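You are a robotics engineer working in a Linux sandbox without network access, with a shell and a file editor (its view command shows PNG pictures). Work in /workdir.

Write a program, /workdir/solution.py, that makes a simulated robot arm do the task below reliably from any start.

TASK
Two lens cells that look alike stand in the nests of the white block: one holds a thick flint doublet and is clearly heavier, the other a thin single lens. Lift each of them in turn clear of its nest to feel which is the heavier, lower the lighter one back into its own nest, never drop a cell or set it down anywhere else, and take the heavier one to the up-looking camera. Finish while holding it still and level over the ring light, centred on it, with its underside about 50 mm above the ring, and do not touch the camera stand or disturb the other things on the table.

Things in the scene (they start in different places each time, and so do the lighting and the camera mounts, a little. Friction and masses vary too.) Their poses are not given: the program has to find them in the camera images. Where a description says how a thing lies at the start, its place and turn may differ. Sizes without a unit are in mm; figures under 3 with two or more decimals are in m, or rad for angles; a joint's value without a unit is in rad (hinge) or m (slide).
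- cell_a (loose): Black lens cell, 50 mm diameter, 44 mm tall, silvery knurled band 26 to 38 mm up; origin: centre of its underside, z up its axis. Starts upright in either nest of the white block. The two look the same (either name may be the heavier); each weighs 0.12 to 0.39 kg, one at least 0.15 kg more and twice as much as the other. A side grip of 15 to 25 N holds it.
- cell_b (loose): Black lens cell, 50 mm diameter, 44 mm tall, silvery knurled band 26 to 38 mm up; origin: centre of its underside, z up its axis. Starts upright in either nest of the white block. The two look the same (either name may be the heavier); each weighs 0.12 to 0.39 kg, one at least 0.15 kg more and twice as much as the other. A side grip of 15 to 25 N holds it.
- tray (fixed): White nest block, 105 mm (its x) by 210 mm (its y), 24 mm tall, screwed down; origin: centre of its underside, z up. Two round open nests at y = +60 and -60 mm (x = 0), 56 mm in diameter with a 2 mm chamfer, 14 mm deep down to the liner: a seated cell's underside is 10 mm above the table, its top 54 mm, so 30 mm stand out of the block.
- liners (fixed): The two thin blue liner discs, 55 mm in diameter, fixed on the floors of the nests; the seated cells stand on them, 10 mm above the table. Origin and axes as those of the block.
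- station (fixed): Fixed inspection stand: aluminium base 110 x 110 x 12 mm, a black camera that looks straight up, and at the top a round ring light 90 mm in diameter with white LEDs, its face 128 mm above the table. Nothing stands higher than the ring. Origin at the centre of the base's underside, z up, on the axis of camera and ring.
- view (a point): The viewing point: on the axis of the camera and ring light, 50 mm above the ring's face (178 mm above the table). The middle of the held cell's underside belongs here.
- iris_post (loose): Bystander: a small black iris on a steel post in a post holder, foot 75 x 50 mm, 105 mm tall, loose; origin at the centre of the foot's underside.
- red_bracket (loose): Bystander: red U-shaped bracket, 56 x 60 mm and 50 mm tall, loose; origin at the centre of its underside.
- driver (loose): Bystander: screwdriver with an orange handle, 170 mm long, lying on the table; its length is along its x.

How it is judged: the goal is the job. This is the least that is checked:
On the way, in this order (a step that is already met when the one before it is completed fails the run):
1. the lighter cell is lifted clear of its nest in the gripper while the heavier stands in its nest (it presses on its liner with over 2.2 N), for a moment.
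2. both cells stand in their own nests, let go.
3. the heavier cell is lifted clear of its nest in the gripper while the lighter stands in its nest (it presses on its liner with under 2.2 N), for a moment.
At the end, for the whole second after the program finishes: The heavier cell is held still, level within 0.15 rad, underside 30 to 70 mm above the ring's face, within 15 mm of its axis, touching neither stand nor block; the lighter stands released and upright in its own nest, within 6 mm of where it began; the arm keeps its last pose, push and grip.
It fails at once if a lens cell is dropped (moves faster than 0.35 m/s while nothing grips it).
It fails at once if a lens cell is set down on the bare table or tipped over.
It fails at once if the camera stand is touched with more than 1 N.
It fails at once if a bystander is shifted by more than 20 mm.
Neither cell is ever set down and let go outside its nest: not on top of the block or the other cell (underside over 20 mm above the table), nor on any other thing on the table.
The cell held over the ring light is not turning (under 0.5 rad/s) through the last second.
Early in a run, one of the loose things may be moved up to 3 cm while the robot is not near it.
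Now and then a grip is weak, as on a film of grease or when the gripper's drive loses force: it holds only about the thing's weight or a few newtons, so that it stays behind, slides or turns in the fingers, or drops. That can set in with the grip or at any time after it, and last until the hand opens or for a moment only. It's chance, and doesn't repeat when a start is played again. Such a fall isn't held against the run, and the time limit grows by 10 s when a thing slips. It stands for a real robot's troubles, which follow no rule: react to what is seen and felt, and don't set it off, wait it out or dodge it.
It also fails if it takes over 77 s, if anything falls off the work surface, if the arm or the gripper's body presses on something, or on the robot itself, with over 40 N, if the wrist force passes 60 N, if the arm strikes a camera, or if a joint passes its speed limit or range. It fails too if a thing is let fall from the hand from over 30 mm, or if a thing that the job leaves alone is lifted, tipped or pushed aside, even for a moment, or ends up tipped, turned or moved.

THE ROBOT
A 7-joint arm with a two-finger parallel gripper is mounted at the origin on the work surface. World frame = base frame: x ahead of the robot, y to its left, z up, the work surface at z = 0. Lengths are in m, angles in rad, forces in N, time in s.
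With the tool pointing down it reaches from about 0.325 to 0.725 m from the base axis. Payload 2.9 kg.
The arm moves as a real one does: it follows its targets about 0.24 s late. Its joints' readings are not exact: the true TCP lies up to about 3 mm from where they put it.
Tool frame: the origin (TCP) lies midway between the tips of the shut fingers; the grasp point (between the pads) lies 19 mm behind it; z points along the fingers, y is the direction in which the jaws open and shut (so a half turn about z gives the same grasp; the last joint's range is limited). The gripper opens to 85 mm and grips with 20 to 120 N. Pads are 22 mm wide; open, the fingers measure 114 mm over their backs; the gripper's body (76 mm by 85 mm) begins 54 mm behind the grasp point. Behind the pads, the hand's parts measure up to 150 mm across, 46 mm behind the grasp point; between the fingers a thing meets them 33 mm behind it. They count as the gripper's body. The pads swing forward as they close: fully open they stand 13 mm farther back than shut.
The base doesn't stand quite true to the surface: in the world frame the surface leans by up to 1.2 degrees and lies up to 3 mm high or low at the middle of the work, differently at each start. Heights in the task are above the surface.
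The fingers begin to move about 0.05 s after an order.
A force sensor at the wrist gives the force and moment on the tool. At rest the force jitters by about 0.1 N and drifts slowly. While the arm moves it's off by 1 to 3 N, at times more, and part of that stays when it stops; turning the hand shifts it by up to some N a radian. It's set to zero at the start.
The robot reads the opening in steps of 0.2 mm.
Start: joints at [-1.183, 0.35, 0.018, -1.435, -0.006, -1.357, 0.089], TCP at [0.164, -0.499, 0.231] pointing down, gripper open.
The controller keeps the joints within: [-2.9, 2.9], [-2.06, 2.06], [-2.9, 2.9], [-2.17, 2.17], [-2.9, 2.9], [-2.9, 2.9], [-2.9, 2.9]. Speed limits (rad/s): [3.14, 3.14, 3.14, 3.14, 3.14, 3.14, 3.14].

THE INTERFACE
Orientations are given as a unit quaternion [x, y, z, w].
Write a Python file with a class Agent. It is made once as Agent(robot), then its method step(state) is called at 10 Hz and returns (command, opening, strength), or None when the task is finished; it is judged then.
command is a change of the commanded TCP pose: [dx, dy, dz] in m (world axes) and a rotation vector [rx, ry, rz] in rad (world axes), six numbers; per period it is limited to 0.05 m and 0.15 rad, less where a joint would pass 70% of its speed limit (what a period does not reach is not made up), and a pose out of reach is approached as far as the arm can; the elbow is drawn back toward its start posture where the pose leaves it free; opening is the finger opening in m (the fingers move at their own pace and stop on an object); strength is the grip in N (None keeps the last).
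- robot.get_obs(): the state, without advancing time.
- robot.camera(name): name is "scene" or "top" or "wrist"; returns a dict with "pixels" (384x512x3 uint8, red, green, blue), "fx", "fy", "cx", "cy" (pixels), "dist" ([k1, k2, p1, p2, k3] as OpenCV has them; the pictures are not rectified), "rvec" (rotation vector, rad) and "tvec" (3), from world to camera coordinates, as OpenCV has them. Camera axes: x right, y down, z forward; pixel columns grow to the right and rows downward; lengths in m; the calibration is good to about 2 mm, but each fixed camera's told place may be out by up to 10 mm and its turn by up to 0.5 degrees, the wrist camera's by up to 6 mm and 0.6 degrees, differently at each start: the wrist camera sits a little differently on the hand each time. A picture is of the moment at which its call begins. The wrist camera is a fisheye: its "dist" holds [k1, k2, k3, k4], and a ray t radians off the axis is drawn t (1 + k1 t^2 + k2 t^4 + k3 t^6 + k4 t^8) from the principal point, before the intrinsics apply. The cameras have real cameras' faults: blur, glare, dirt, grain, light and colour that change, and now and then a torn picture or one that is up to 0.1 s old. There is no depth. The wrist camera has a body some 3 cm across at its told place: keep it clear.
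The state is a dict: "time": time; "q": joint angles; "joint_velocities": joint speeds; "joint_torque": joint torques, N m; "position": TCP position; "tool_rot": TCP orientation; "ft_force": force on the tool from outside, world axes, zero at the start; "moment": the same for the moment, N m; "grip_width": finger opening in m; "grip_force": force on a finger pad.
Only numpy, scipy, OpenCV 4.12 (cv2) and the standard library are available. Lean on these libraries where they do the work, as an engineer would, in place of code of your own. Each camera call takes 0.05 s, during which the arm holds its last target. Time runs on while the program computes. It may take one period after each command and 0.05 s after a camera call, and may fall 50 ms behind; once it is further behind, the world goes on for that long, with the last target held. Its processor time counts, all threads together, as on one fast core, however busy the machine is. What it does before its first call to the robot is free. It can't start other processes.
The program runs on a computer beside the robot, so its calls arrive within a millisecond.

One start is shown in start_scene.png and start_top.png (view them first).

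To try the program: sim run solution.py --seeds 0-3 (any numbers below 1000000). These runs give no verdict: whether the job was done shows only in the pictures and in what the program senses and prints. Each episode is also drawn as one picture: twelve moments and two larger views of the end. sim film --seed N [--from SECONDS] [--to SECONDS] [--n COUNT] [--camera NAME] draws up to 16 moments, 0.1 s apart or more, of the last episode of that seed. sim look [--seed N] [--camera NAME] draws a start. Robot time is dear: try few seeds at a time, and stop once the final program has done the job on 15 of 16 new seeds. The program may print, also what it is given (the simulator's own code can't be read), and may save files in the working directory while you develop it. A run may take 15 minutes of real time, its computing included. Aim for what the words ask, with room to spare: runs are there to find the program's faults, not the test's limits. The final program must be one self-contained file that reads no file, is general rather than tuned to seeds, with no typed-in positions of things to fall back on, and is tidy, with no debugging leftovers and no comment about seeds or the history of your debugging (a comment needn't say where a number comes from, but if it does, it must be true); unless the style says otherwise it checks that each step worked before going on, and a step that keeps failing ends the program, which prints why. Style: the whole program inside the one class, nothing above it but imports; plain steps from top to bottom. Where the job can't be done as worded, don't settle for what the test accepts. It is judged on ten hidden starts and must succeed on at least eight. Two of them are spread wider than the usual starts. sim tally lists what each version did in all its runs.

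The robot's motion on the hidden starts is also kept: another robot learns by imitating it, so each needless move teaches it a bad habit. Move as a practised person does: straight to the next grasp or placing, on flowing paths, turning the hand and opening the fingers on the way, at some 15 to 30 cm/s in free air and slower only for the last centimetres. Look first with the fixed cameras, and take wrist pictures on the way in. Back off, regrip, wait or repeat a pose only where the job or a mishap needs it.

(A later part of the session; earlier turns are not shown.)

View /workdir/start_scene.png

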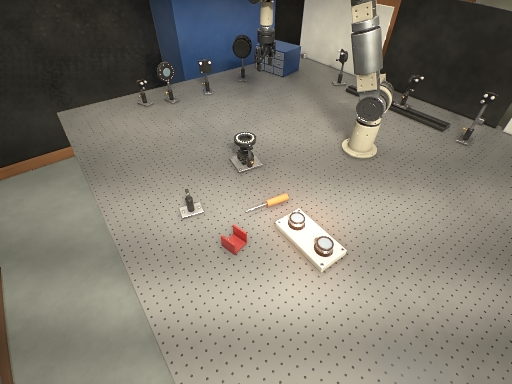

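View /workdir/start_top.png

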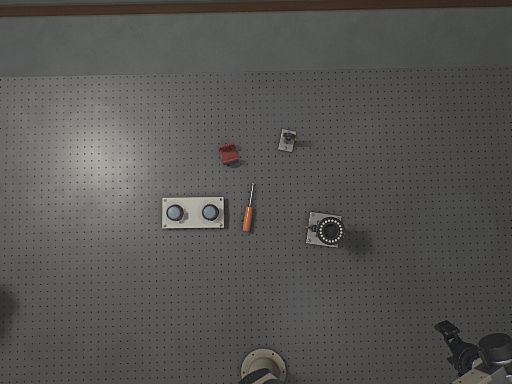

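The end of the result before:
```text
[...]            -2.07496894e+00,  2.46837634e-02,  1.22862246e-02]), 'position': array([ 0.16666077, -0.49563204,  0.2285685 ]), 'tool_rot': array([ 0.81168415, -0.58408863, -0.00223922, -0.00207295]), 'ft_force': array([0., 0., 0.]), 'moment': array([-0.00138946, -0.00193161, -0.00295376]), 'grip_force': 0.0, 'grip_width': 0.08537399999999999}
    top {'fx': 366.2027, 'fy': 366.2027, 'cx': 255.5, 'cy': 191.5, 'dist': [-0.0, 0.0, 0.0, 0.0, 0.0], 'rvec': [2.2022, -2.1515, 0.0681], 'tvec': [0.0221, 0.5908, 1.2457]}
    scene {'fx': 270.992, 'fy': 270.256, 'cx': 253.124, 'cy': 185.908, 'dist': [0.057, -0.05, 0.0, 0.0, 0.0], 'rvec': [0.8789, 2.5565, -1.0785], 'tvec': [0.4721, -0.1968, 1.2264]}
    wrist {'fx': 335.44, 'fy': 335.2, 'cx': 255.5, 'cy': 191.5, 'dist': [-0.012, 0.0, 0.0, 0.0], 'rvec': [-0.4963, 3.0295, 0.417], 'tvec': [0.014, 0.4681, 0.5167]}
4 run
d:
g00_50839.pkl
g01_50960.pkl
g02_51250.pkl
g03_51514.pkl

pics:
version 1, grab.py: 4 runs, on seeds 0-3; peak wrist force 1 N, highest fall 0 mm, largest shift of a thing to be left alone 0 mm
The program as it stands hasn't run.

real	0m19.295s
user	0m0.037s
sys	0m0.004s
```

```bash
cd /workdir; for s in 4 5 6 7 8 9 10 11 12 13 14 15; do sim look --seed $s --camera top; done; ls pics; cat > v.py <<'E'
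import pickle,glob,cv2,numpy as np
rows=[]
for f in sorted(glob.glob('d/g*')):
    d=pickle.load(open(f,'rb'))
    rows.append(np.hstack([d[n]['pixels'] for n in ['top','scene','wrist']]))
cv2.imwrite('m.png',np.vstack(rows)[:,:,::-1])
E
python3 v.py
```

View /workdir/m.png

```text
picture: /workdir/pics/look_1.png
picture: /workdir/pics/look_2.png
picture: /workdir/pics/look_3.png
picture: /workdir/pics/look_4.png
picture: /workdir/pics/look_5.png
picture: /workdir/pics/look_6.png
picture: /workdir/pics/look_7.png
picture: /workdir/pics/look_8.png
picture: /workdir/pics/look_9.png
picture: /workdir/pics/look_10.png
picture: /workdir/pics/look_11.png
picture: /workdir/pics/look_12.png
look_1.png
look_10.png
look_11.png
look_12.png
look_2.png
look_3.png
look_4.png
look_5.png
look_6.png
look_7.png
look_8.png
look_9.png
```

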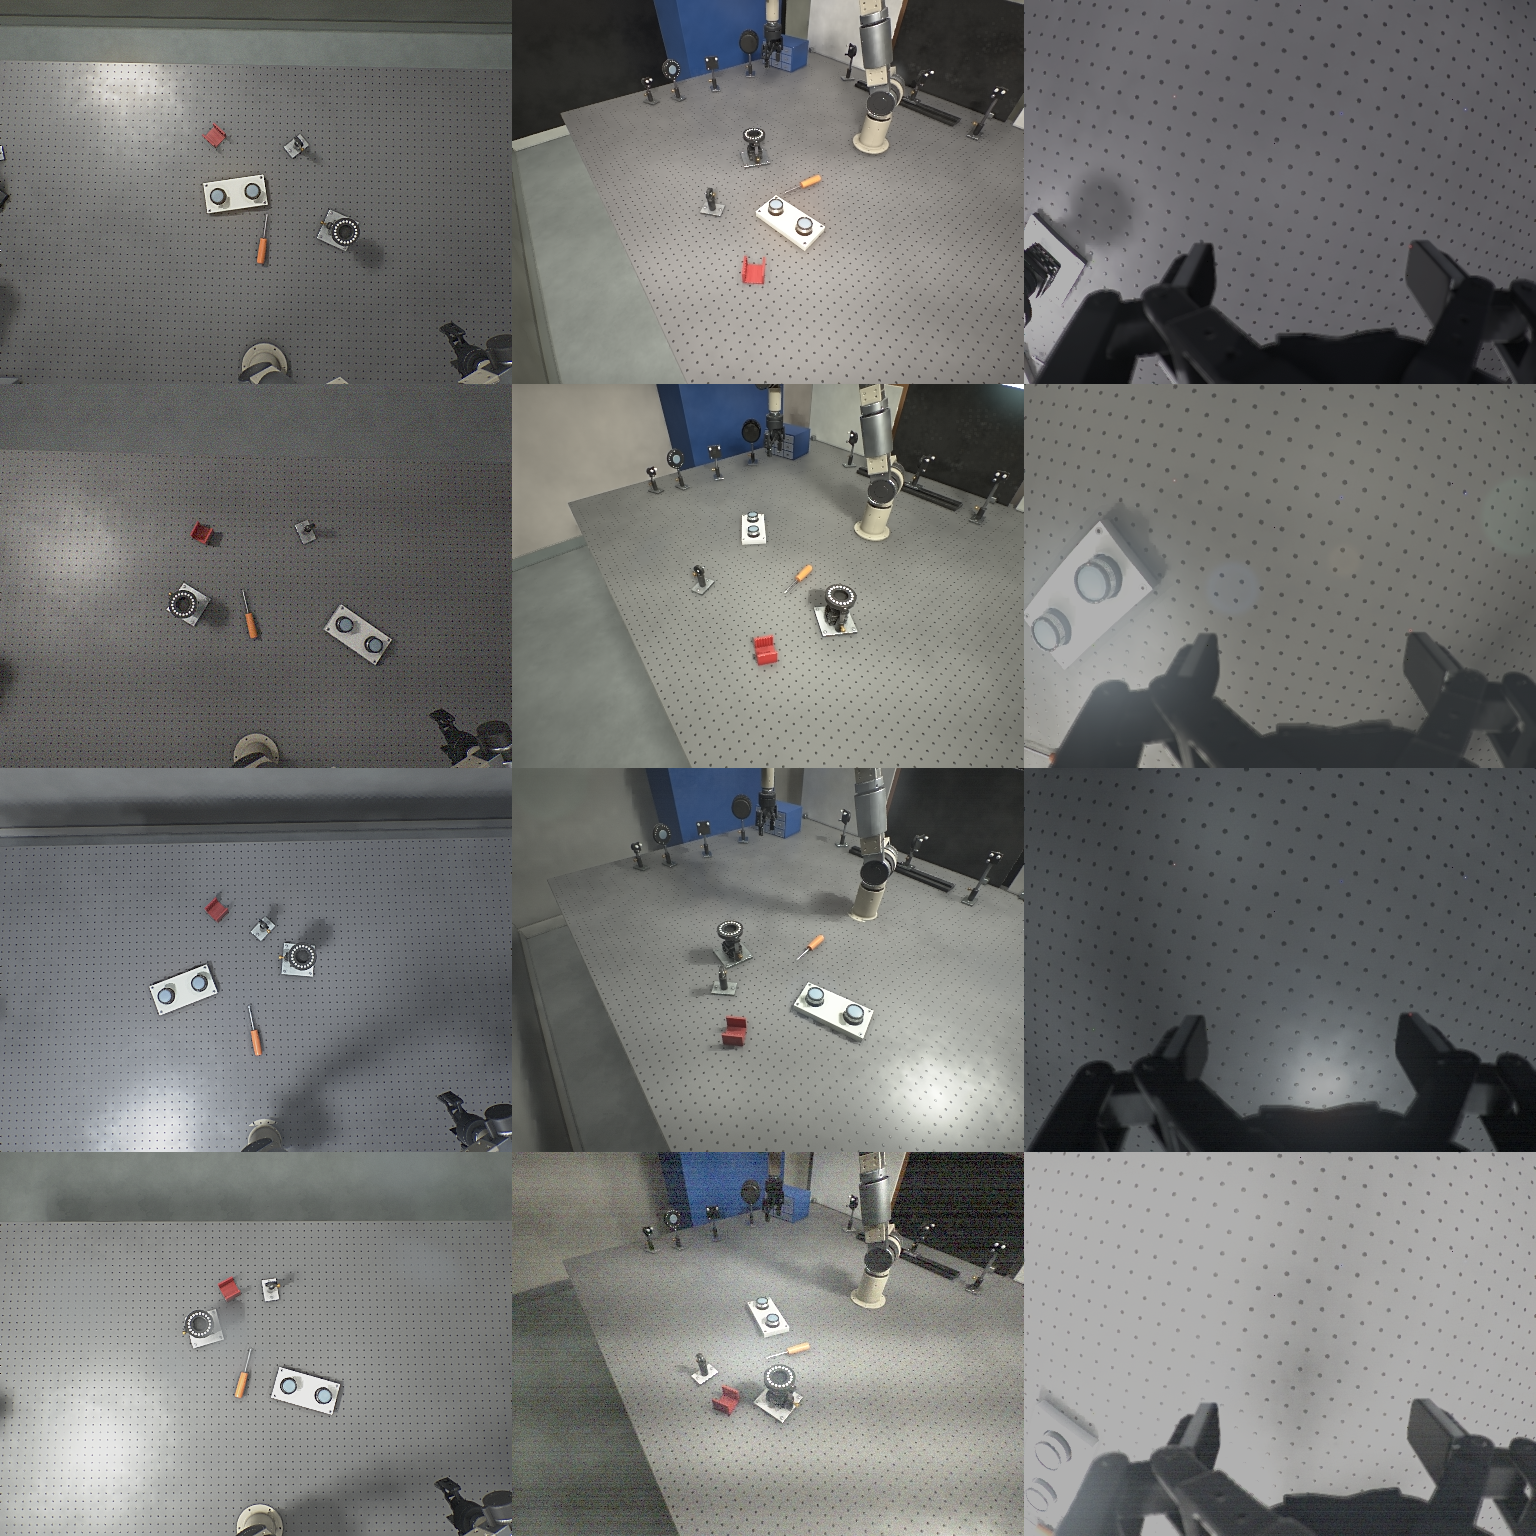

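```bash
cd /workdir; cat > v.py <<'E'
import pickle,glob,cv2,numpy as np
from scipy.spatial.transform import Rotation as R
ims=[cv2.imread(f'pics/look_{i}.png') for i in range(1,13)]
print(ims[0].shape)
ims=[cv2.resize(i,(512,384)) for i in ims]
cv2.imwrite('m.png',np.vstack([np.hstack(ims[i:i+3]) for i in range(0,12,3)]))
rows=[]
for f in sorted(glob.glob('d/g*')):
    d=pickle.load(open(f,'rb'))
    rows.append(cv2.resize(d['top']['pixels'][110:290,130:400],None,fx=3.5,fy=3.5,interpolation=cv2.INTER_CUBIC))
    for n in ['top','scene','wrist']:
        Rc=R.from_rotvec(d[n]['rvec']).as_matrix(); C=-Rc.T@d[n]['tvec']
        print(n,C.round(4))
    Rt=R.from_quat(d['st']['tool_rot']).as_matrix()
    print((Rt.T@(C-d['st']['position'])).round(4), (Rt.T@Rc.T).round(3).tolist())
print(Rt)
cv2.imwrite('m2.png',np.vstack([np.hstack(rows[:2]),np.hstack(rows[2:])])[:,:,::-1])
E
python3 v.py
```

View /workdir/m.png

View /workdir/m2.png

```text
(384, 512, 3)
top [0.4951 0.0186 1.2868]
scene [0.9783 0.5238 0.7308]
wrist [ 0.2013 -0.5551  0.371 ]
[ 0.0665 -0.0141 -0.1428] [[0.001, -0.964, -0.264], [1.0, 0.001, 0.001], [-0.0, -0.264, 0.964]]
top [0.5035 0.0247 1.2901]
scene [0.9897 0.5325 0.7289]
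wrist [ 0.2027 -0.5567  0.3707]
[ 0.0665 -0.0138 -0.1428] [[0.001, -0.964, -0.264], [1.0, 0.001, 0.001], [-0.0, -0.264, 0.964]]
top [0.5144 0.029  1.2825]
scene [0.9902 0.5137 0.6899]
wrist [ 0.1972 -0.5583  0.3739]
[ 0.0665 -0.0139 -0.1428] [[0.001, -0.964, -0.264], [1.0, 0.001, 0.001], [-0.0, -0.264, 0.964]]
top [0.516  0.0014 1.2657]
scene [0.9745 0.5248 0.7473]
wrist [ 0.2021 -0.5555  0.3679]
[ 0.0665 -0.0138 -0.1429] [[0.001, -0.964, -0.264], [1.0, 0.001, 0.001], [-0.0, -0.264, 0.964]]
[[ 0.31687587 -0.94846513  0.00189106]
 [-0.9484026  -0.31683048  0.01228682]
 [-0.01105448 -0.00568688 -0.99992273]]
```

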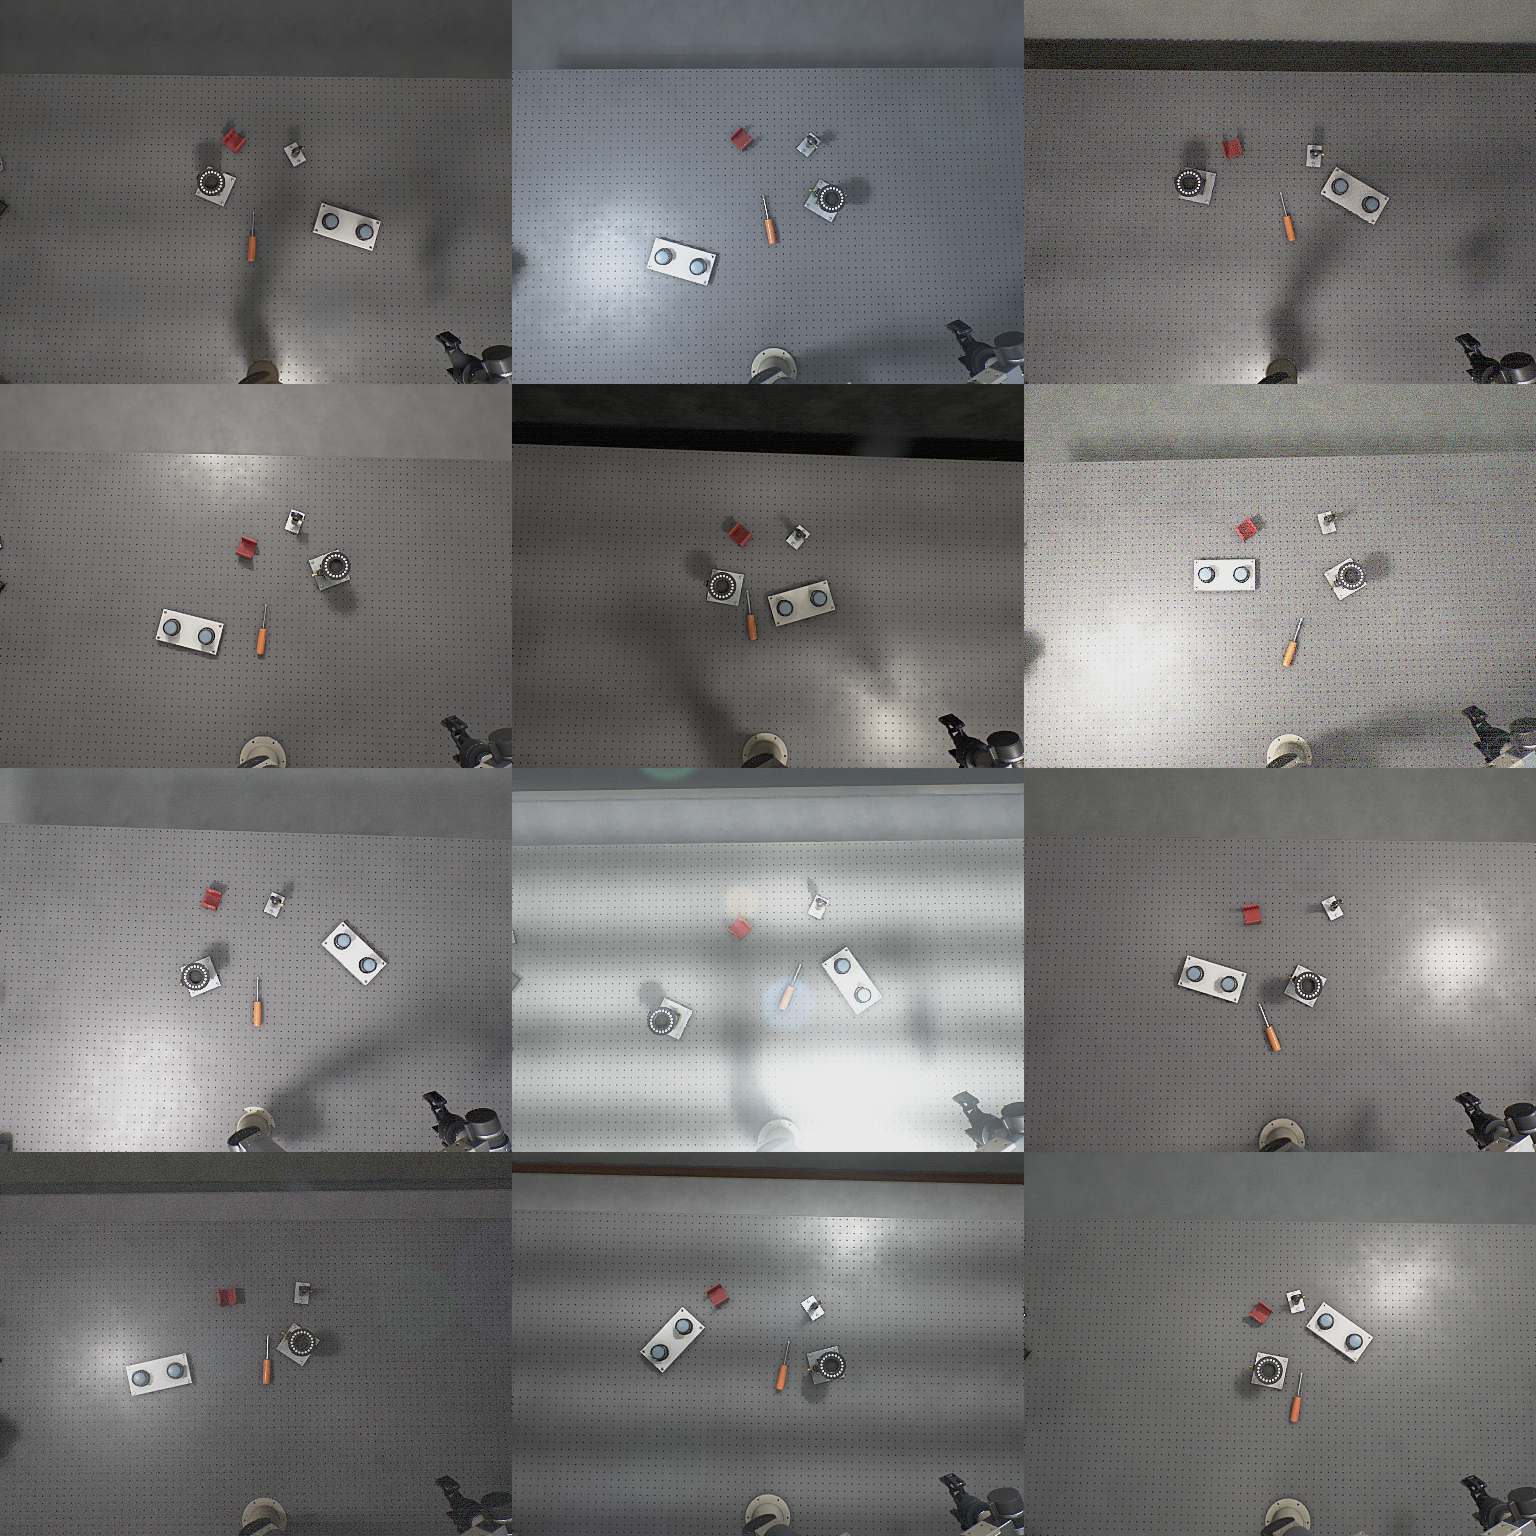

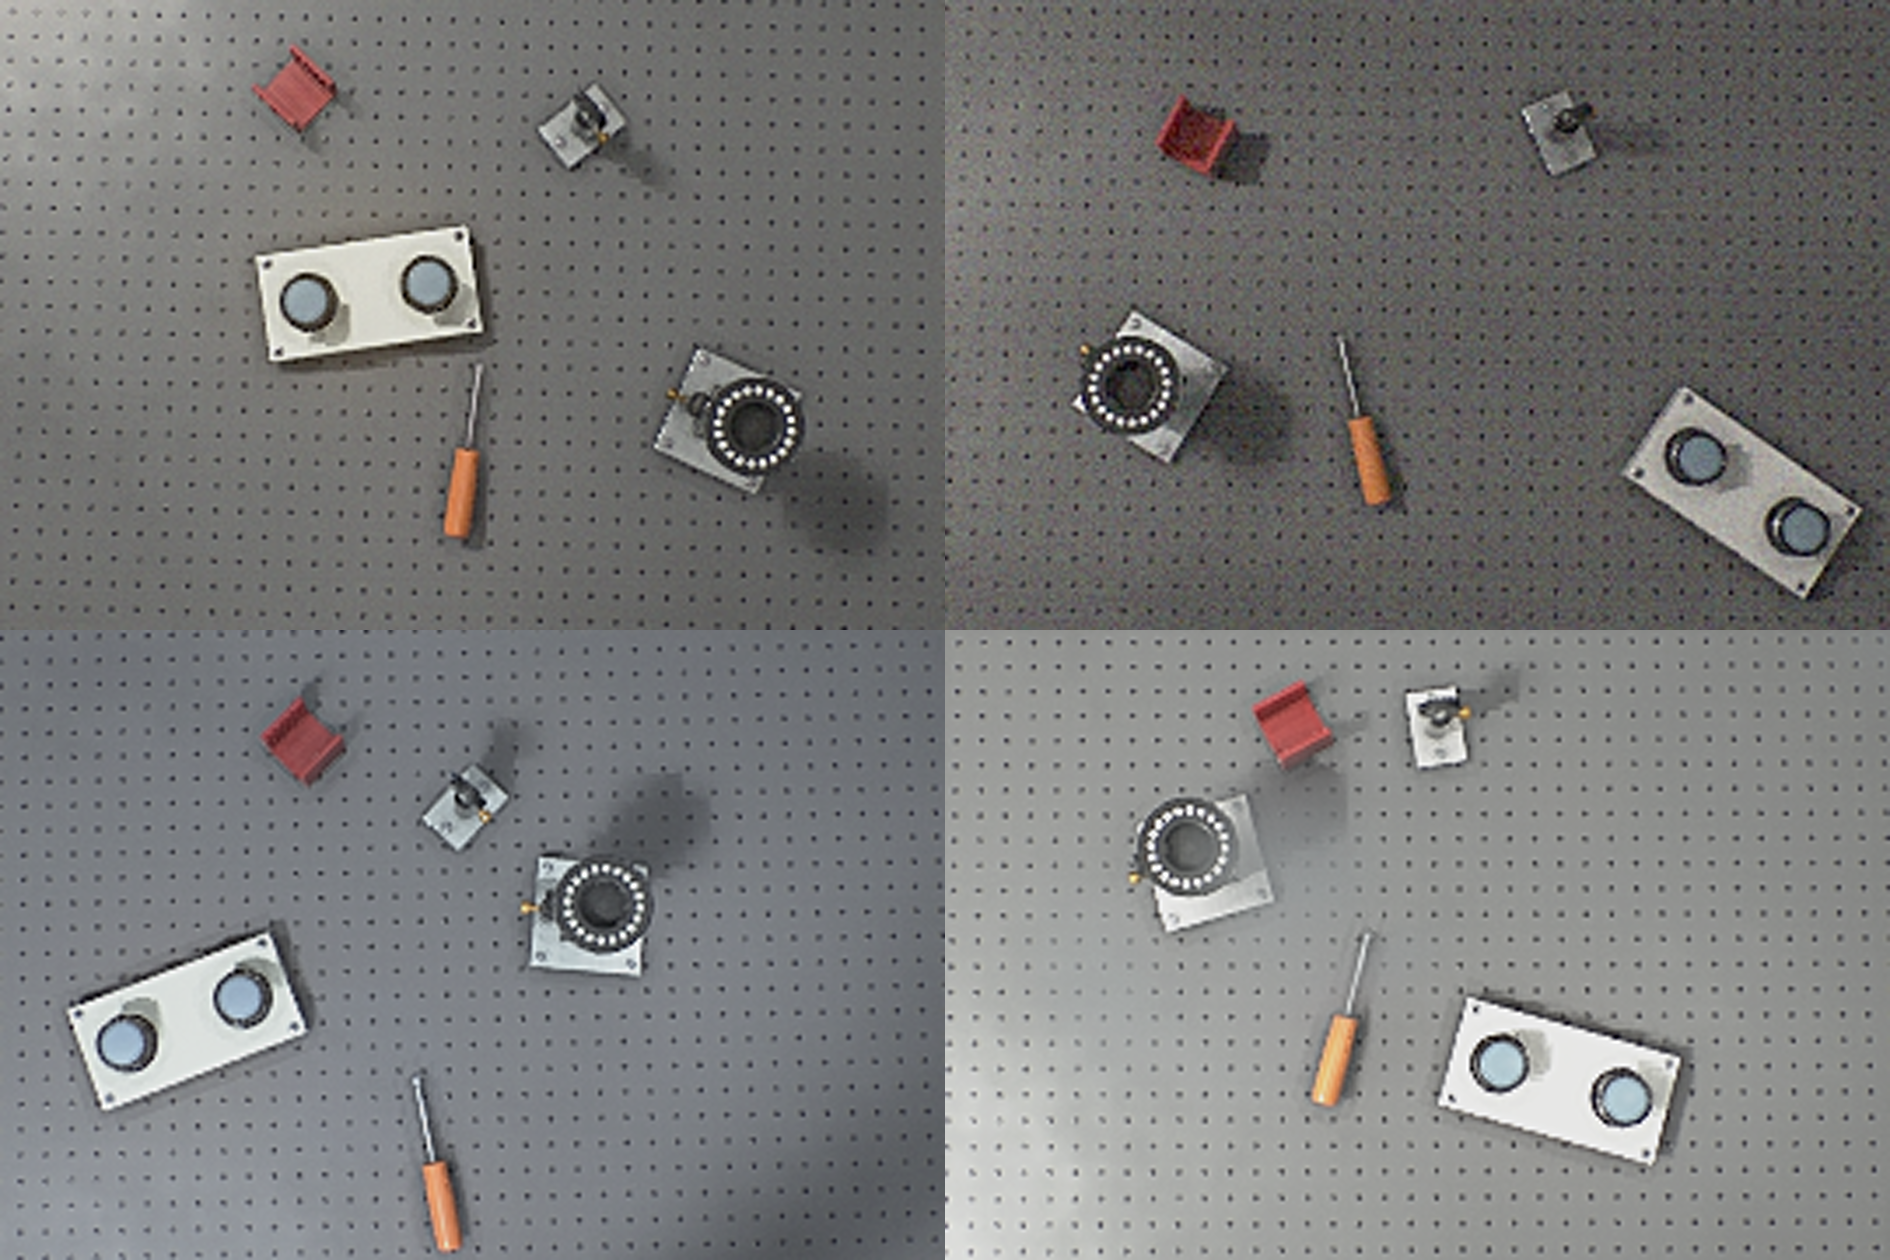

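```bash
cd /workdir; for s in $(seq 16 63); do sim look --seed $s --camera top >/dev/null; done; ls pics | wc -l
cat > per.py <<'E'
import pickle,glob,cv2,numpy as np,time
from scipy.spatial.transform import Rotation as R
from scipy import ndimage as ndi
def project(cam,P):
    p=P@R.from_rotvec(cam['rvec']).as_matrix().T+cam['tvec']
    x,y=p[...,0]/p[...,2],p[...,1]/p[...,2]
    r2=x*x+y*y; k=cam['dist']
    if len(k)==4:
        r=np.sqrt(r2)+1e-9;t=np.arctan2(r*np.abs(p[...,2]),p[...,2]);s=t*(1+k[0]*t*t)/r
    else: s=1+k[0]*r2+k[1]*r2*r2
    return np.stack([cam['fx']*x*s+cam['cx'],cam['fy']*y*s+cam['cy']],-1)
def plan(cam,c,half,res,z):
    xs=np.arange(-half[0],half[0]+1e-9,res)+c[0];ys=np.arange(-half[1],half[1]+1e-9,res)+c[1]
    P=np.stack(np.broadcast_arrays(xs[:,None],ys[None,:],z),-1)
    return cv2.remap(cam['pixels'],project(cam,P).astype(np.float32),None,cv2.INTER_LINEAR),P
def templ(rs,vs,res):
    n=int(rs[-1]/res);g=np.arange(-n,n+1)*res;r=np.hypot(g[:,None],g)
    t=np.interp(r,rs,vs);m=r<=rs[-1]
    return np.where(m,t,t[m].mean()).astype(np.float32)
E
cat > v.py <<'E'
from per import *
for f in sorted(glob.glob('d/g*')):
    d=pickle.load(open(f,'rb'))
d0=d['top']
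cams=[dict(d0,pixels=cv2.imread(f'pics/look_{i}.png')[:,:,::-1].copy()) for i in range(1,61)]
res=.003
tc=templ([0,.017,.020,.026,.030,.042],[.55,.55,0,0,1,1],res)
tr=templ([0,.028,.033,.036,.041,.046],[0,0.0,1,1,0,0],res)
out=[]
for i,c in enumerate(cams):
    t=time.time()
    im,P=plan(c,(.48,0),(.36,.62),res,.054); g=im.astype(np.float32).mean(2)
    s=cv2.matchTemplate(g,tc,cv2.TM_CCOEFF_NORMED);n=len(tc)//2
    pk=np.argwhere((s==ndi.maximum_filter(s,9))&(s>.2));pk=pk[np.argsort(-s[tuple(pk.T)])][:5]
    a=s[tuple(pk.T)];C=P[tuple((pk+n).T)]
    im2,P=plan(c,(.48,0),(.36,.62),res,.128); g=im2.astype(np.float32).mean(2)
    s=cv2.matchTemplate(g,tr,cv2.TM_CCOEFF_NORMED);n2=len(tr)//2
    pk2=np.argwhere((s==ndi.maximum_filter(s,9))&(s>.1));pk2=pk2[np.argsort(-s[tuple(pk2.T)])][:3]
    S=P[tuple(pk2[0]+n2)]
    print(i+4,a[:4].round(2),np.linalg.norm(C[0]-C[1]).round(3),s[tuple(pk2.T)].round(2),C[0,:2].round(2),C[1,:2].round(2),S[:2].round(2),np.linalg.norm(C[:2,:2]-S[:2],axis=1).min().round(3))
    for p in pk[:2]: cv2.circle(im,tuple(map(int,p[::-1]+n)),3,(255,0,0),-1)
    cv2.circle(im,tuple(map(int,pk2[0][::-1]+n2)),3,(0,255,0),-1)
    out.append(im[::-1,::-1][:,40:-40])
cv2.imwrite('m.png',np.vstack([np.hstack(out[i:i+6]) for i in range(12,60,6)])[:,:,::-1])
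E
python3 v.py
```

View /workdir/m.png

```text
60
4 [0.73 0.67 0.46 0.3 ] 0.117 [0.41 0.38 0.34] [ 0.51 -0.23] [ 0.48 -0.34] [0.64 0.15] 0.404
5 [0.63 0.6  0.49 0.38] 0.119 [0.47 0.29 0.29] [0.37 0.24] [0.4  0.36] [ 0.59 -0.19] 0.483
6 [0.74 0.7  0.5  0.35] 0.117 [0.58 0.39 0.34] [ 0.57 -0.29] [ 0.63 -0.19] [0.64 0.3 ] 0.483
7 [0.69 0.67 0.51 0.4 ] 0.115 [0.54 0.35 0.35] [0.42 0.18] [0.45 0.29] [ 0.64 -0.24] 0.471
8 [0.72 0.7  0.44 0.41] 0.115 [0.46 0.3  0.3 ] [ 0.51 -0.04] [ 0.54 -0.15] [0.58 0.15] 0.21
9 [0.7  0.68 0.47 0.38] 0.117 [0.33 0.32 0.31] [0.62 0.14] [0.62 0.26] [ 0.61 -0.21] 0.351
10 [0.7  0.69 0.49 0.39] 0.115 [0.38 0.37 0.36] [ 0.67 -0.27] [ 0.59 -0.36] [ 0.59 -0.34] 0.018
11 [0.7  0.68 0.47 0.31] 0.116 [0.43 0.35 0.32] [ 0.59 -0.23] [ 0.5 -0.3] [0.42 0.34] 0.601
12 [0.72 0.67 0.44 0.32] 0.117 [0.35 0.33 0.31] [0.53 0.18] [0.57 0.29] [ 0.53 -0.08] 0.258
13 [0.68 0.63 0.43 0.41] 0.116 [0.42 0.39 0.31] [0.5  0.39] [0.53 0.28] [ 0.61 -0.13] 0.422
14 [0.67 0.6  0.47 0.39] 0.117 [0.49 0.33 0.32] [0.68 0.29] [0.59 0.37] [ 0.54 -0.18] 0.497
15 [0.72 0.7  0.4  0.36] 0.116 [0.36 0.36 0.3 ] [ 0.69 -0.14] [ 0.62 -0.24] [ 0.61 -0.22] 0.02
16 [0.72 0.68 0.48 0.38] 0.114 [0.4  0.32 0.31] [0.43 0.19] [0.42 0.3 ] [ 0.44 -0.12] 0.312
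17 [0.68 0.64 0.41 0.34] 0.114 [0.37 0.3  0.3 ] [ 0.61 -0.19] [ 0.61 -0.31] [0.47 0.1 ] 0.325
18 [0.73 0.65 0.44 0.34] 0.116 [0.35 0.3  0.29] [0.47 0.05] [0.56 0.12] [ 0.59 -0.28] 0.352
19 [0.68 0.6  0.41 0.34] 0.116 [0.33 0.32 0.29] [0.38 0.26] [0.45 0.36] [0.45 0.34] 0.021
20 [0.73 0.7  0.51 0.44] 0.115 [0.47 0.3  0.3 ] [0.48 0.02] [0.52 0.13] [ 0.64 -0.26] 0.319
21 [0.72 0.67 0.47 0.38] 0.115 [0.51 0.32 0.31] [ 0.46 -0.1 ] [ 0.44 -0.21] [0.62 0.21] 0.35
22 [0.64 0.55 0.5  0.31] 0.119 [0.61 0.3  0.29] [0.5  0.22] [0.45 0.33] [ 0.64 -0.16] 0.408
23 [0.69 0.68 0.47 0.4 ] 0.114 [0.4  0.36 0.34] [ 0.65 -0.09] [ 0.6  -0.19] [0.49 0.23] 0.352
24 [0.67 0.64 0.49 0.32] 0.118 [0.51 0.31 0.3 ] [0.51 0.24] [0.46 0.34] [ 0.47 -0.28] 0.521
25 [0.67 0.56 0.43 0.42] 0.115 [0.36 0.32 0.29] [ 0.57 -0.3 ] [ 0.51 -0.39] [0.59 0.13] 0.426
26 [0.74 0.7  0.49 0.39] 0.115 [0.51 0.37 0.32] [ 0.51 -0.24] [ 0.46 -0.13] [0.54 0.27] 0.404
27 [0.69 0.68 0.5  0.48] 0.117 [0.47 0.33 0.33] [0.57 0.18] [0.5  0.09] [ 0.66 -0.15] 0.28
28 [0.71 0.67 0.45 0.39] 0.116 [0.41 0.32 0.3 ] [ 0.47 -0.09] [ 0.45 -0.21] [0.57 0.26] 0.364
29 [0.72 0.66 0.45 0.43] 0.12 [0.48 0.33 0.31] [ 0.5  -0.15] [ 0.51 -0.27] [0.42 0.07] 0.228
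30 [0.7  0.66 0.53 0.32] 0.118 [0.54 0.29 0.29] [ 0.56 -0.07] [ 0.59 -0.19] [0.67 0.19] 0.282
31 [0.68 0.64 0.42 0.32] 0.118 [0.33 0.3  0.27] [0.48 0.24] [0.44 0.35] [0.44 0.33] 0.023
32 [0.68 0.59 0.44 0.29] 0.117 [0.47 0.31 0.3 ] [0.69 0.15] [0.68 0.27] [ 0.56 -0.27] 0.446
33 [0.7  0.61 0.55 0.33] 0.121 [0.62 0.34 0.34] [0.6  0.16] [0.62 0.28] [ 0.44 -0.33] 0.512
34 [0.68 0.66 0.42 0.3 ] 0.115 [0.34 0.3  0.29] [ 0.57 -0.04] [ 0.62 -0.14] [0.44 0.12] 0.204
35 [0.68 0.67 0.44 0.35] 0.118 [0.47 0.29 0.27] [0.56 0.14] [0.59 0.03] [ 0.43 -0.2 ] 0.28
36 [0.72 0.67 0.52 0.37] 0.115 [0.58 0.35 0.33] [ 0.49 -0.15] [ 0.48 -0.26] [0.56 0.28] 0.431
37 [0.6  0.6  0.52 0.32] 0.12 [0.48 0.28 0.27] [0.55 0.2 ] [0.49 0.3 ] [ 0.52 -0.15] 0.352
38 [0.6  0.53 0.44 0.42] 0.114 [0.4  0.29 0.28] [ 0.62 -0.3 ] [ 0.59 -0.41] [0.51 0.09] 0.405
39 [0.66 0.63 0.47 0.36] 0.115 [0.36 0.34 0.32] [0.69 0.18] [0.61 0.1 ] [0.68 0.18] 0.013
40 [0.72 0.71 0.48 0.3 ] 0.116 [0.47 0.34 0.31] [0.54 0.18] [0.47 0.08] [ 0.59 -0.3 ] 0.397
41 [0.67 0.65 0.48 0.34] 0.118 [0.61 0.34 0.31] [ 0.68 -0.08] [ 0.69 -0.2 ] [0.61 0.29] 0.377
42 [0.63 0.58 0.5  0.43] 0.114 [0.56 0.33 0.31] [ 0.49 -0.26] [ 0.52 -0.37] [0.47 0.31] 0.573
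43 [0.67 0.62 0.47 0.38] 0.115 [0.4  0.3  0.28] [ 0.55 -0.12] [ 0.59 -0.23] [0.46 0.14] 0.279
44 [0.68 0.68 0.48 0.34] 0.115 [0.46 0.33 0.31] [ 0.55 -0.18] [ 0.64 -0.26] [0.44 0.29] 0.483
45 [0.7  0.65 0.49 0.33] 0.116 [0.47 0.32 0.3 ] [ 0.58 -0.1 ] [ 0.62 -0.21] [0.53 0.19] 0.294
46 [0.7  0.65 0.5  0.41] 0.115 [0.37 0.35 0.34] [ 0.6  -0.25] [ 0.61 -0.37] [ 0.61 -0.35] 0.021
47 [0.67 0.61 0.55 0.44] 0.118 [0.43 0.35 0.34] [ 0.59 -0.24] [ 0.56 -0.36] [0.49 0.08] 0.331
48 [0.7  0.62 0.54 0.37] 0.114 [0.55 0.32 0.31] [ 0.56 -0.24] [ 0.56 -0.35] [0.69 0.25] 0.504
49 [0.68 0.67 0.46 0.34] 0.117 [0.39 0.33 0.3 ] [ 0.51 -0.16] [ 0.57 -0.27] [0.53 0.07] 0.232
50 [0.63 0.62 0.5  0.37] 0.118 [0.54 0.3  0.28] [ 0.48 -0.15] [ 0.53 -0.26] [0.48 0.22] 0.372
51 [0.65 0.63 0.41 0.41] 0.115 [0.33 0.3  0.29] [0.43 0.12] [0.5  0.21] [ 0.59 -0.14] 0.305
52 [0.69 0.64 0.47 0.29] 0.118 [0.39 0.31 0.29] [0.51 0.17] [0.58 0.27] [ 0.52 -0.17] 0.342
53 [0.69 0.61 0.45 0.4 ] 0.116 [0.36 0.33 0.31] [0.62 0.23] [0.55 0.32] [ 0.6  -0.18] 0.405
54 [0.71 0.71 0.46 0.29] 0.119 [0.35 0.3  0.29] [0.49 0.2 ] [0.53 0.09] [ 0.45 -0.3 ] 0.394
55 [0.68 0.66 0.44 0.42] 0.116 [0.38 0.35 0.33] [0.46 0.21] [0.5  0.31] [ 0.67 -0.11] 0.381
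56 [0.7  0.63 0.47 0.33] 0.117 [0.35 0.32 0.29] [ 0.59 -0.17] [ 0.65 -0.28] [0.54 0.19] 0.367
57 [0.72 0.7  0.42 0.42] 0.117 [0.38 0.35 0.33] [ 0.59 -0.12] [ 0.59 -0.24] [0.45 0.11] 0.268
58 [0.75 0.7  0.51 0.32] 0.114 [0.58 0.4  0.37] [0.64 0.15] [0.65 0.26] [ 0.54 -0.27] 0.432
59 [0.67 0.65 0.5  0.43] 0.121 [0.56 0.34 0.31] [0.55 0.19] [0.53 0.31] [ 0.53 -0.27] 0.459
60 [0.71 0.69 0.45 0.41] 0.115 [0.32 0.3  0.26] [0.54 0.07] [0.49 0.17] [0.49 0.16] 0.007
61 [0.68 0.65 0.48 0.37] 0.117 [0.54 0.34 0.31] [0.59 0.23] [0.6  0.35] [ 0.59 -0.28] 0.507
62 [0.65 0.63 0.42 0.35] 0.118 [0.32 0.32 0.27] [0.49 0.29] [0.45 0.18] [ 0.66 -0.22] 0.444
63 [0.72 0.65 0.5  0.45] 0.119 [0.51 0.32 0.3 ] [0.5  0.14] [0.45 0.03] [ 0.6 -0.1] 0.2
```

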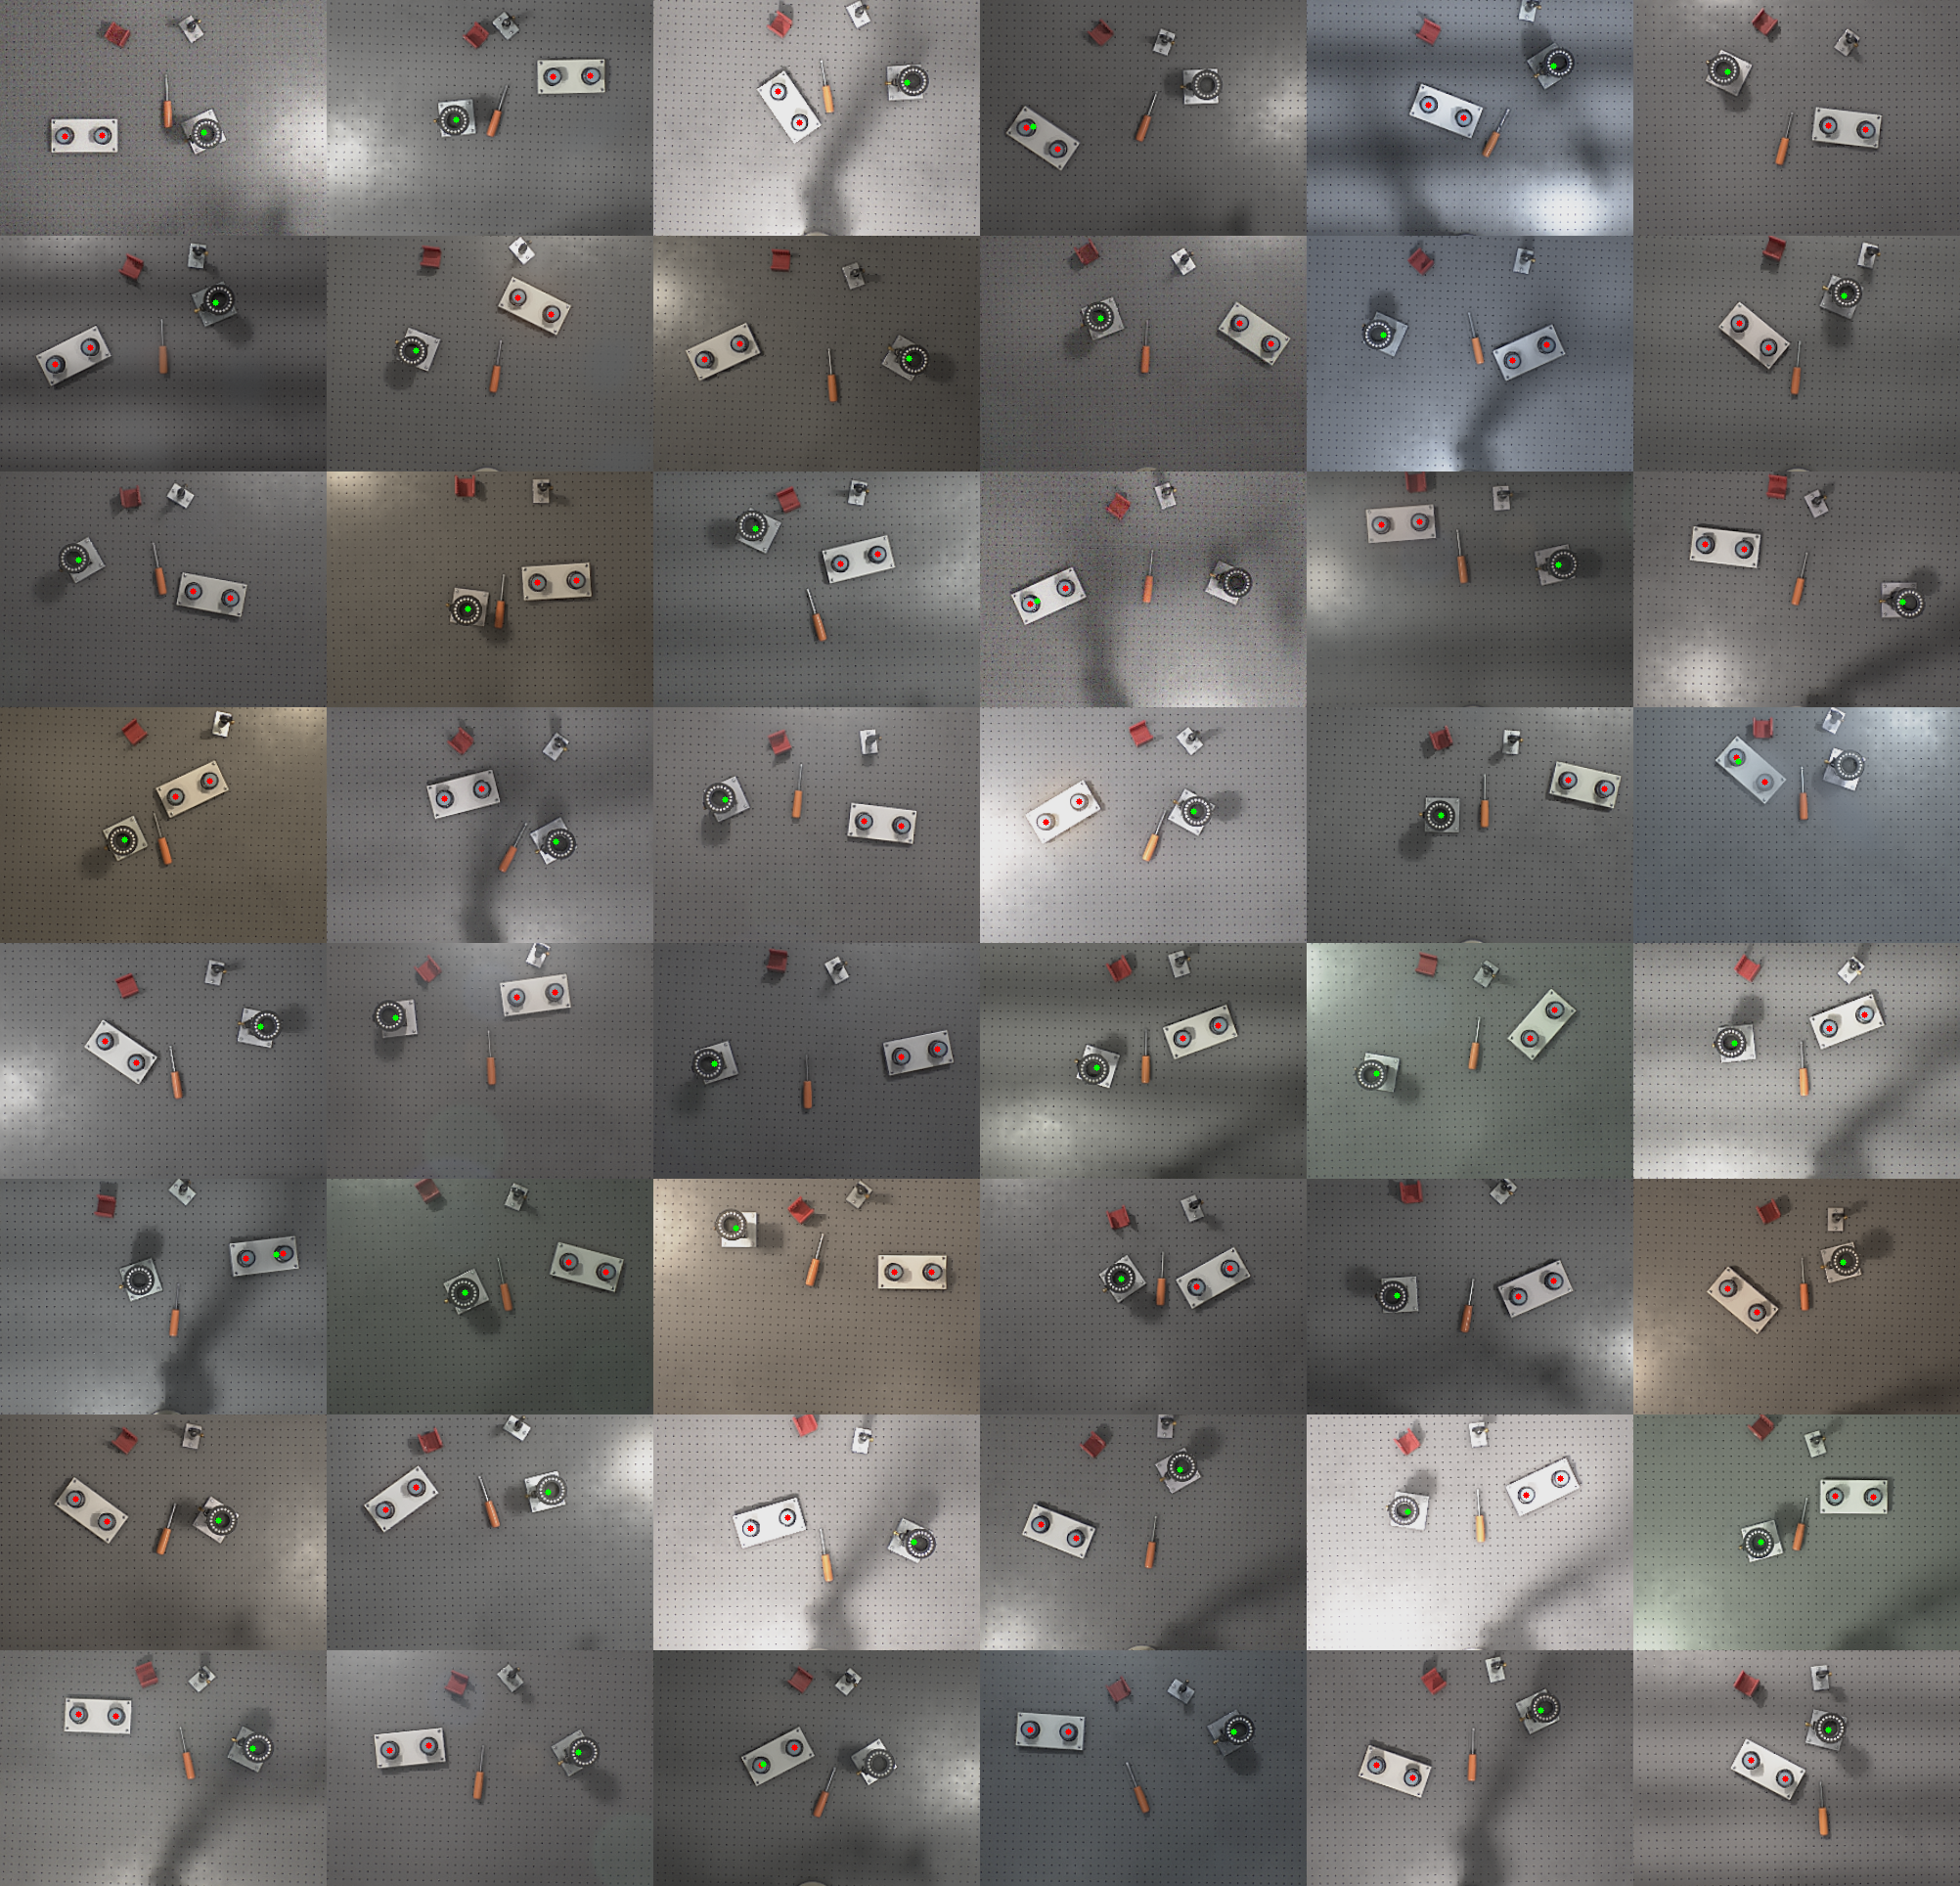

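```bash
cd /workdir; cat > ex_body.py <<'E'
class Agent:
    def __init__(s, robot):
        s.r=robot; s.g=s.run(); s.log=[]; s.pics=[]
    def step(s, st):
        s.st=st; s.log.append(dict(st,cmd=getattr(s,'p',None)))
        o=next(s.g,None)
        if o is None:
            pickle.dump((s.log,s.pics),open('/workdir/d/e_%d.pkl'%(int(time.time()*1000)%10**8),'wb'))
        return o
    def pic(s,n):
        st=s.r.get_obs(); c=s.r.camera(n); c['st']=st;c['name']=n; s.pics.append(c); return c
    def go(s,p,yaw,T,cam=False,op=.085):
        p0=s.p.copy();R0=s.R
        R1=R.from_euler('z',yaw)*R.from_euler('x',np.pi); w=(R1*R0.inv()).as_rotvec()
        n=int(T*10)
        for i in range(1,n+1):
            if cam: s.pic('wrist')
            u=i/n;u=u*u*(3-2*u)
            q=p0+(np.array(p)-p0)*u;Rn=R.from_rotvec(w*u)*R0
            c=np.r_[q-s.p,(Rn*s.R.inv()).as_rotvec()];s.p=q;s.R=Rn
            yield c,op,25
    def run(s):
        s.p=s.st['position'].copy();s.R=R.from_quat(s.st['tool_rot'])
        c=s.pic('top');s.pic('scene');s.pic('wrist')
        res=.003
        tc=templ([0,.017,.020,.026,.030,.042],[.55,.55,0,0,1,1],res)
        tr=templ([0,.028,.033,.036,.041,.046],[0,0.0,1,1,0,0],res)
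        im,P=plan(c,(.48,0),(.36,.62),res,.054); g=im.astype(np.float32).mean(2)
        m=cv2.matchTemplate(g,tc,cv2.TM_CCOEFF_NORMED);n=len(tc)//2
        pk=np.argwhere((m==ndi.maximum_filter(m,9))&(m>.2));pk=pk[np.argsort(-m[tuple(pk.T)])][:2]
        C=P[tuple((pk+n).T)]
        im,P=plan(c,(.48,0),(.36,.62),res,.128); g=im.astype(np.float32).mean(2)
        m=cv2.matchTemplate(g,tr,cv2.TM_CCOEFF_NORMED);n=len(tr)//2
        pk=np.argwhere((m==ndi.maximum_filter(m,9))&(m>.1));pk=pk[np.argsort(-m[tuple(pk.T)])]
        S=[x for x in P[tuple((pk+n).T)] if np.linalg.norm(x[:2]-C.mean(0)[:2])>.14][0]
        print(C,S)
        yaw=np.arctan2(*C.mean(0)[1::-1])
        yield from s.go([*C[0,:2],.2],yaw,3,True)
        yield from s.go([*C[0,:2],.085],yaw,1,True)
        yield from s.go(s.p,yaw,1)
        s.pic('wrist')
        for dz in [.025,-.025,.025,-.025]:
            yield from s.go(s.p+[0,0,dz],yaw,.6)
            yield from s.go(s.p,yaw,1.2)
        yield from s.go([*C[1,:2],.085],yaw,1,True)
        yield from s.go(s.p,yaw,1)
        s.pic('wrist')
        yield from s.go(s.p,yaw,1,False,.05)
        s.pic('wrist')
        for dz in [.025,-.025]:
            yield from s.go(s.p+[0,0,dz],yaw,.6,op=.05)
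            yield from s.go(s.p,yaw,1.2,op=.05)
        yield from s.go([*C[1,:2],.2],yaw,1)
        yield from s.go([*S[:2],.2],np.arctan2(S[1],S[0]),2,True)
        yield from s.go(s.p,np.arctan2(S[1],S[0]),1)
        s.pic('wrist');s.pic('top');s.pic('scene')
E
cat per.py ex_body.py > ex.py; sim run ex.py --seeds 1-3; ls d
```

```text
seed 1: ran (28.05 s)
  peaks (forces smoothed over 0.04 s; joint_speed as a share of its limit): {'wrist_N': 1.11, 'joint_speed': 0.15}
  printed:
    [[0.531 0.223 0.054]
     [0.489 0.334 0.054]] [ 0.609 -0.116  0.128]
seed 2: ran (28.05 s)
  peaks (forces smoothed over 0.04 s; joint_speed as a share of its limit): {'wrist_N': 1.31, 'joint_speed': 0.16}
  printed:
    [[ 0.456 -0.287  0.054]
     [ 0.393 -0.38   0.054]] [0.516 0.244 0.128]
seed 3: ran (28.26 s, 0.21 s of it while the program computed)
  peaks (forces smoothed over 0.04 s; joint_speed as a share of its limit): {'wrist_N': 1.08, 'joint_speed': 0.14}
  printed:
    [[0.57  0.163 0.054]
     [0.591 0.049 0.054]] [ 0.462 -0.251  0.128]
seed 1 drawn, picture: /workdir/pics/film_7_1.png
seed 2 drawn, picture: /workdir/pics/film_7_2.png
seed 3 drawn, picture: /workdir/pics/film_7_3.png
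3 run
e_18349235.pkl
e_18350447.pkl
e_18350588.pkl
g00_50839.pkl
g01_50960.pkl
g02_51250.pkl
g03_51514.pkl
```

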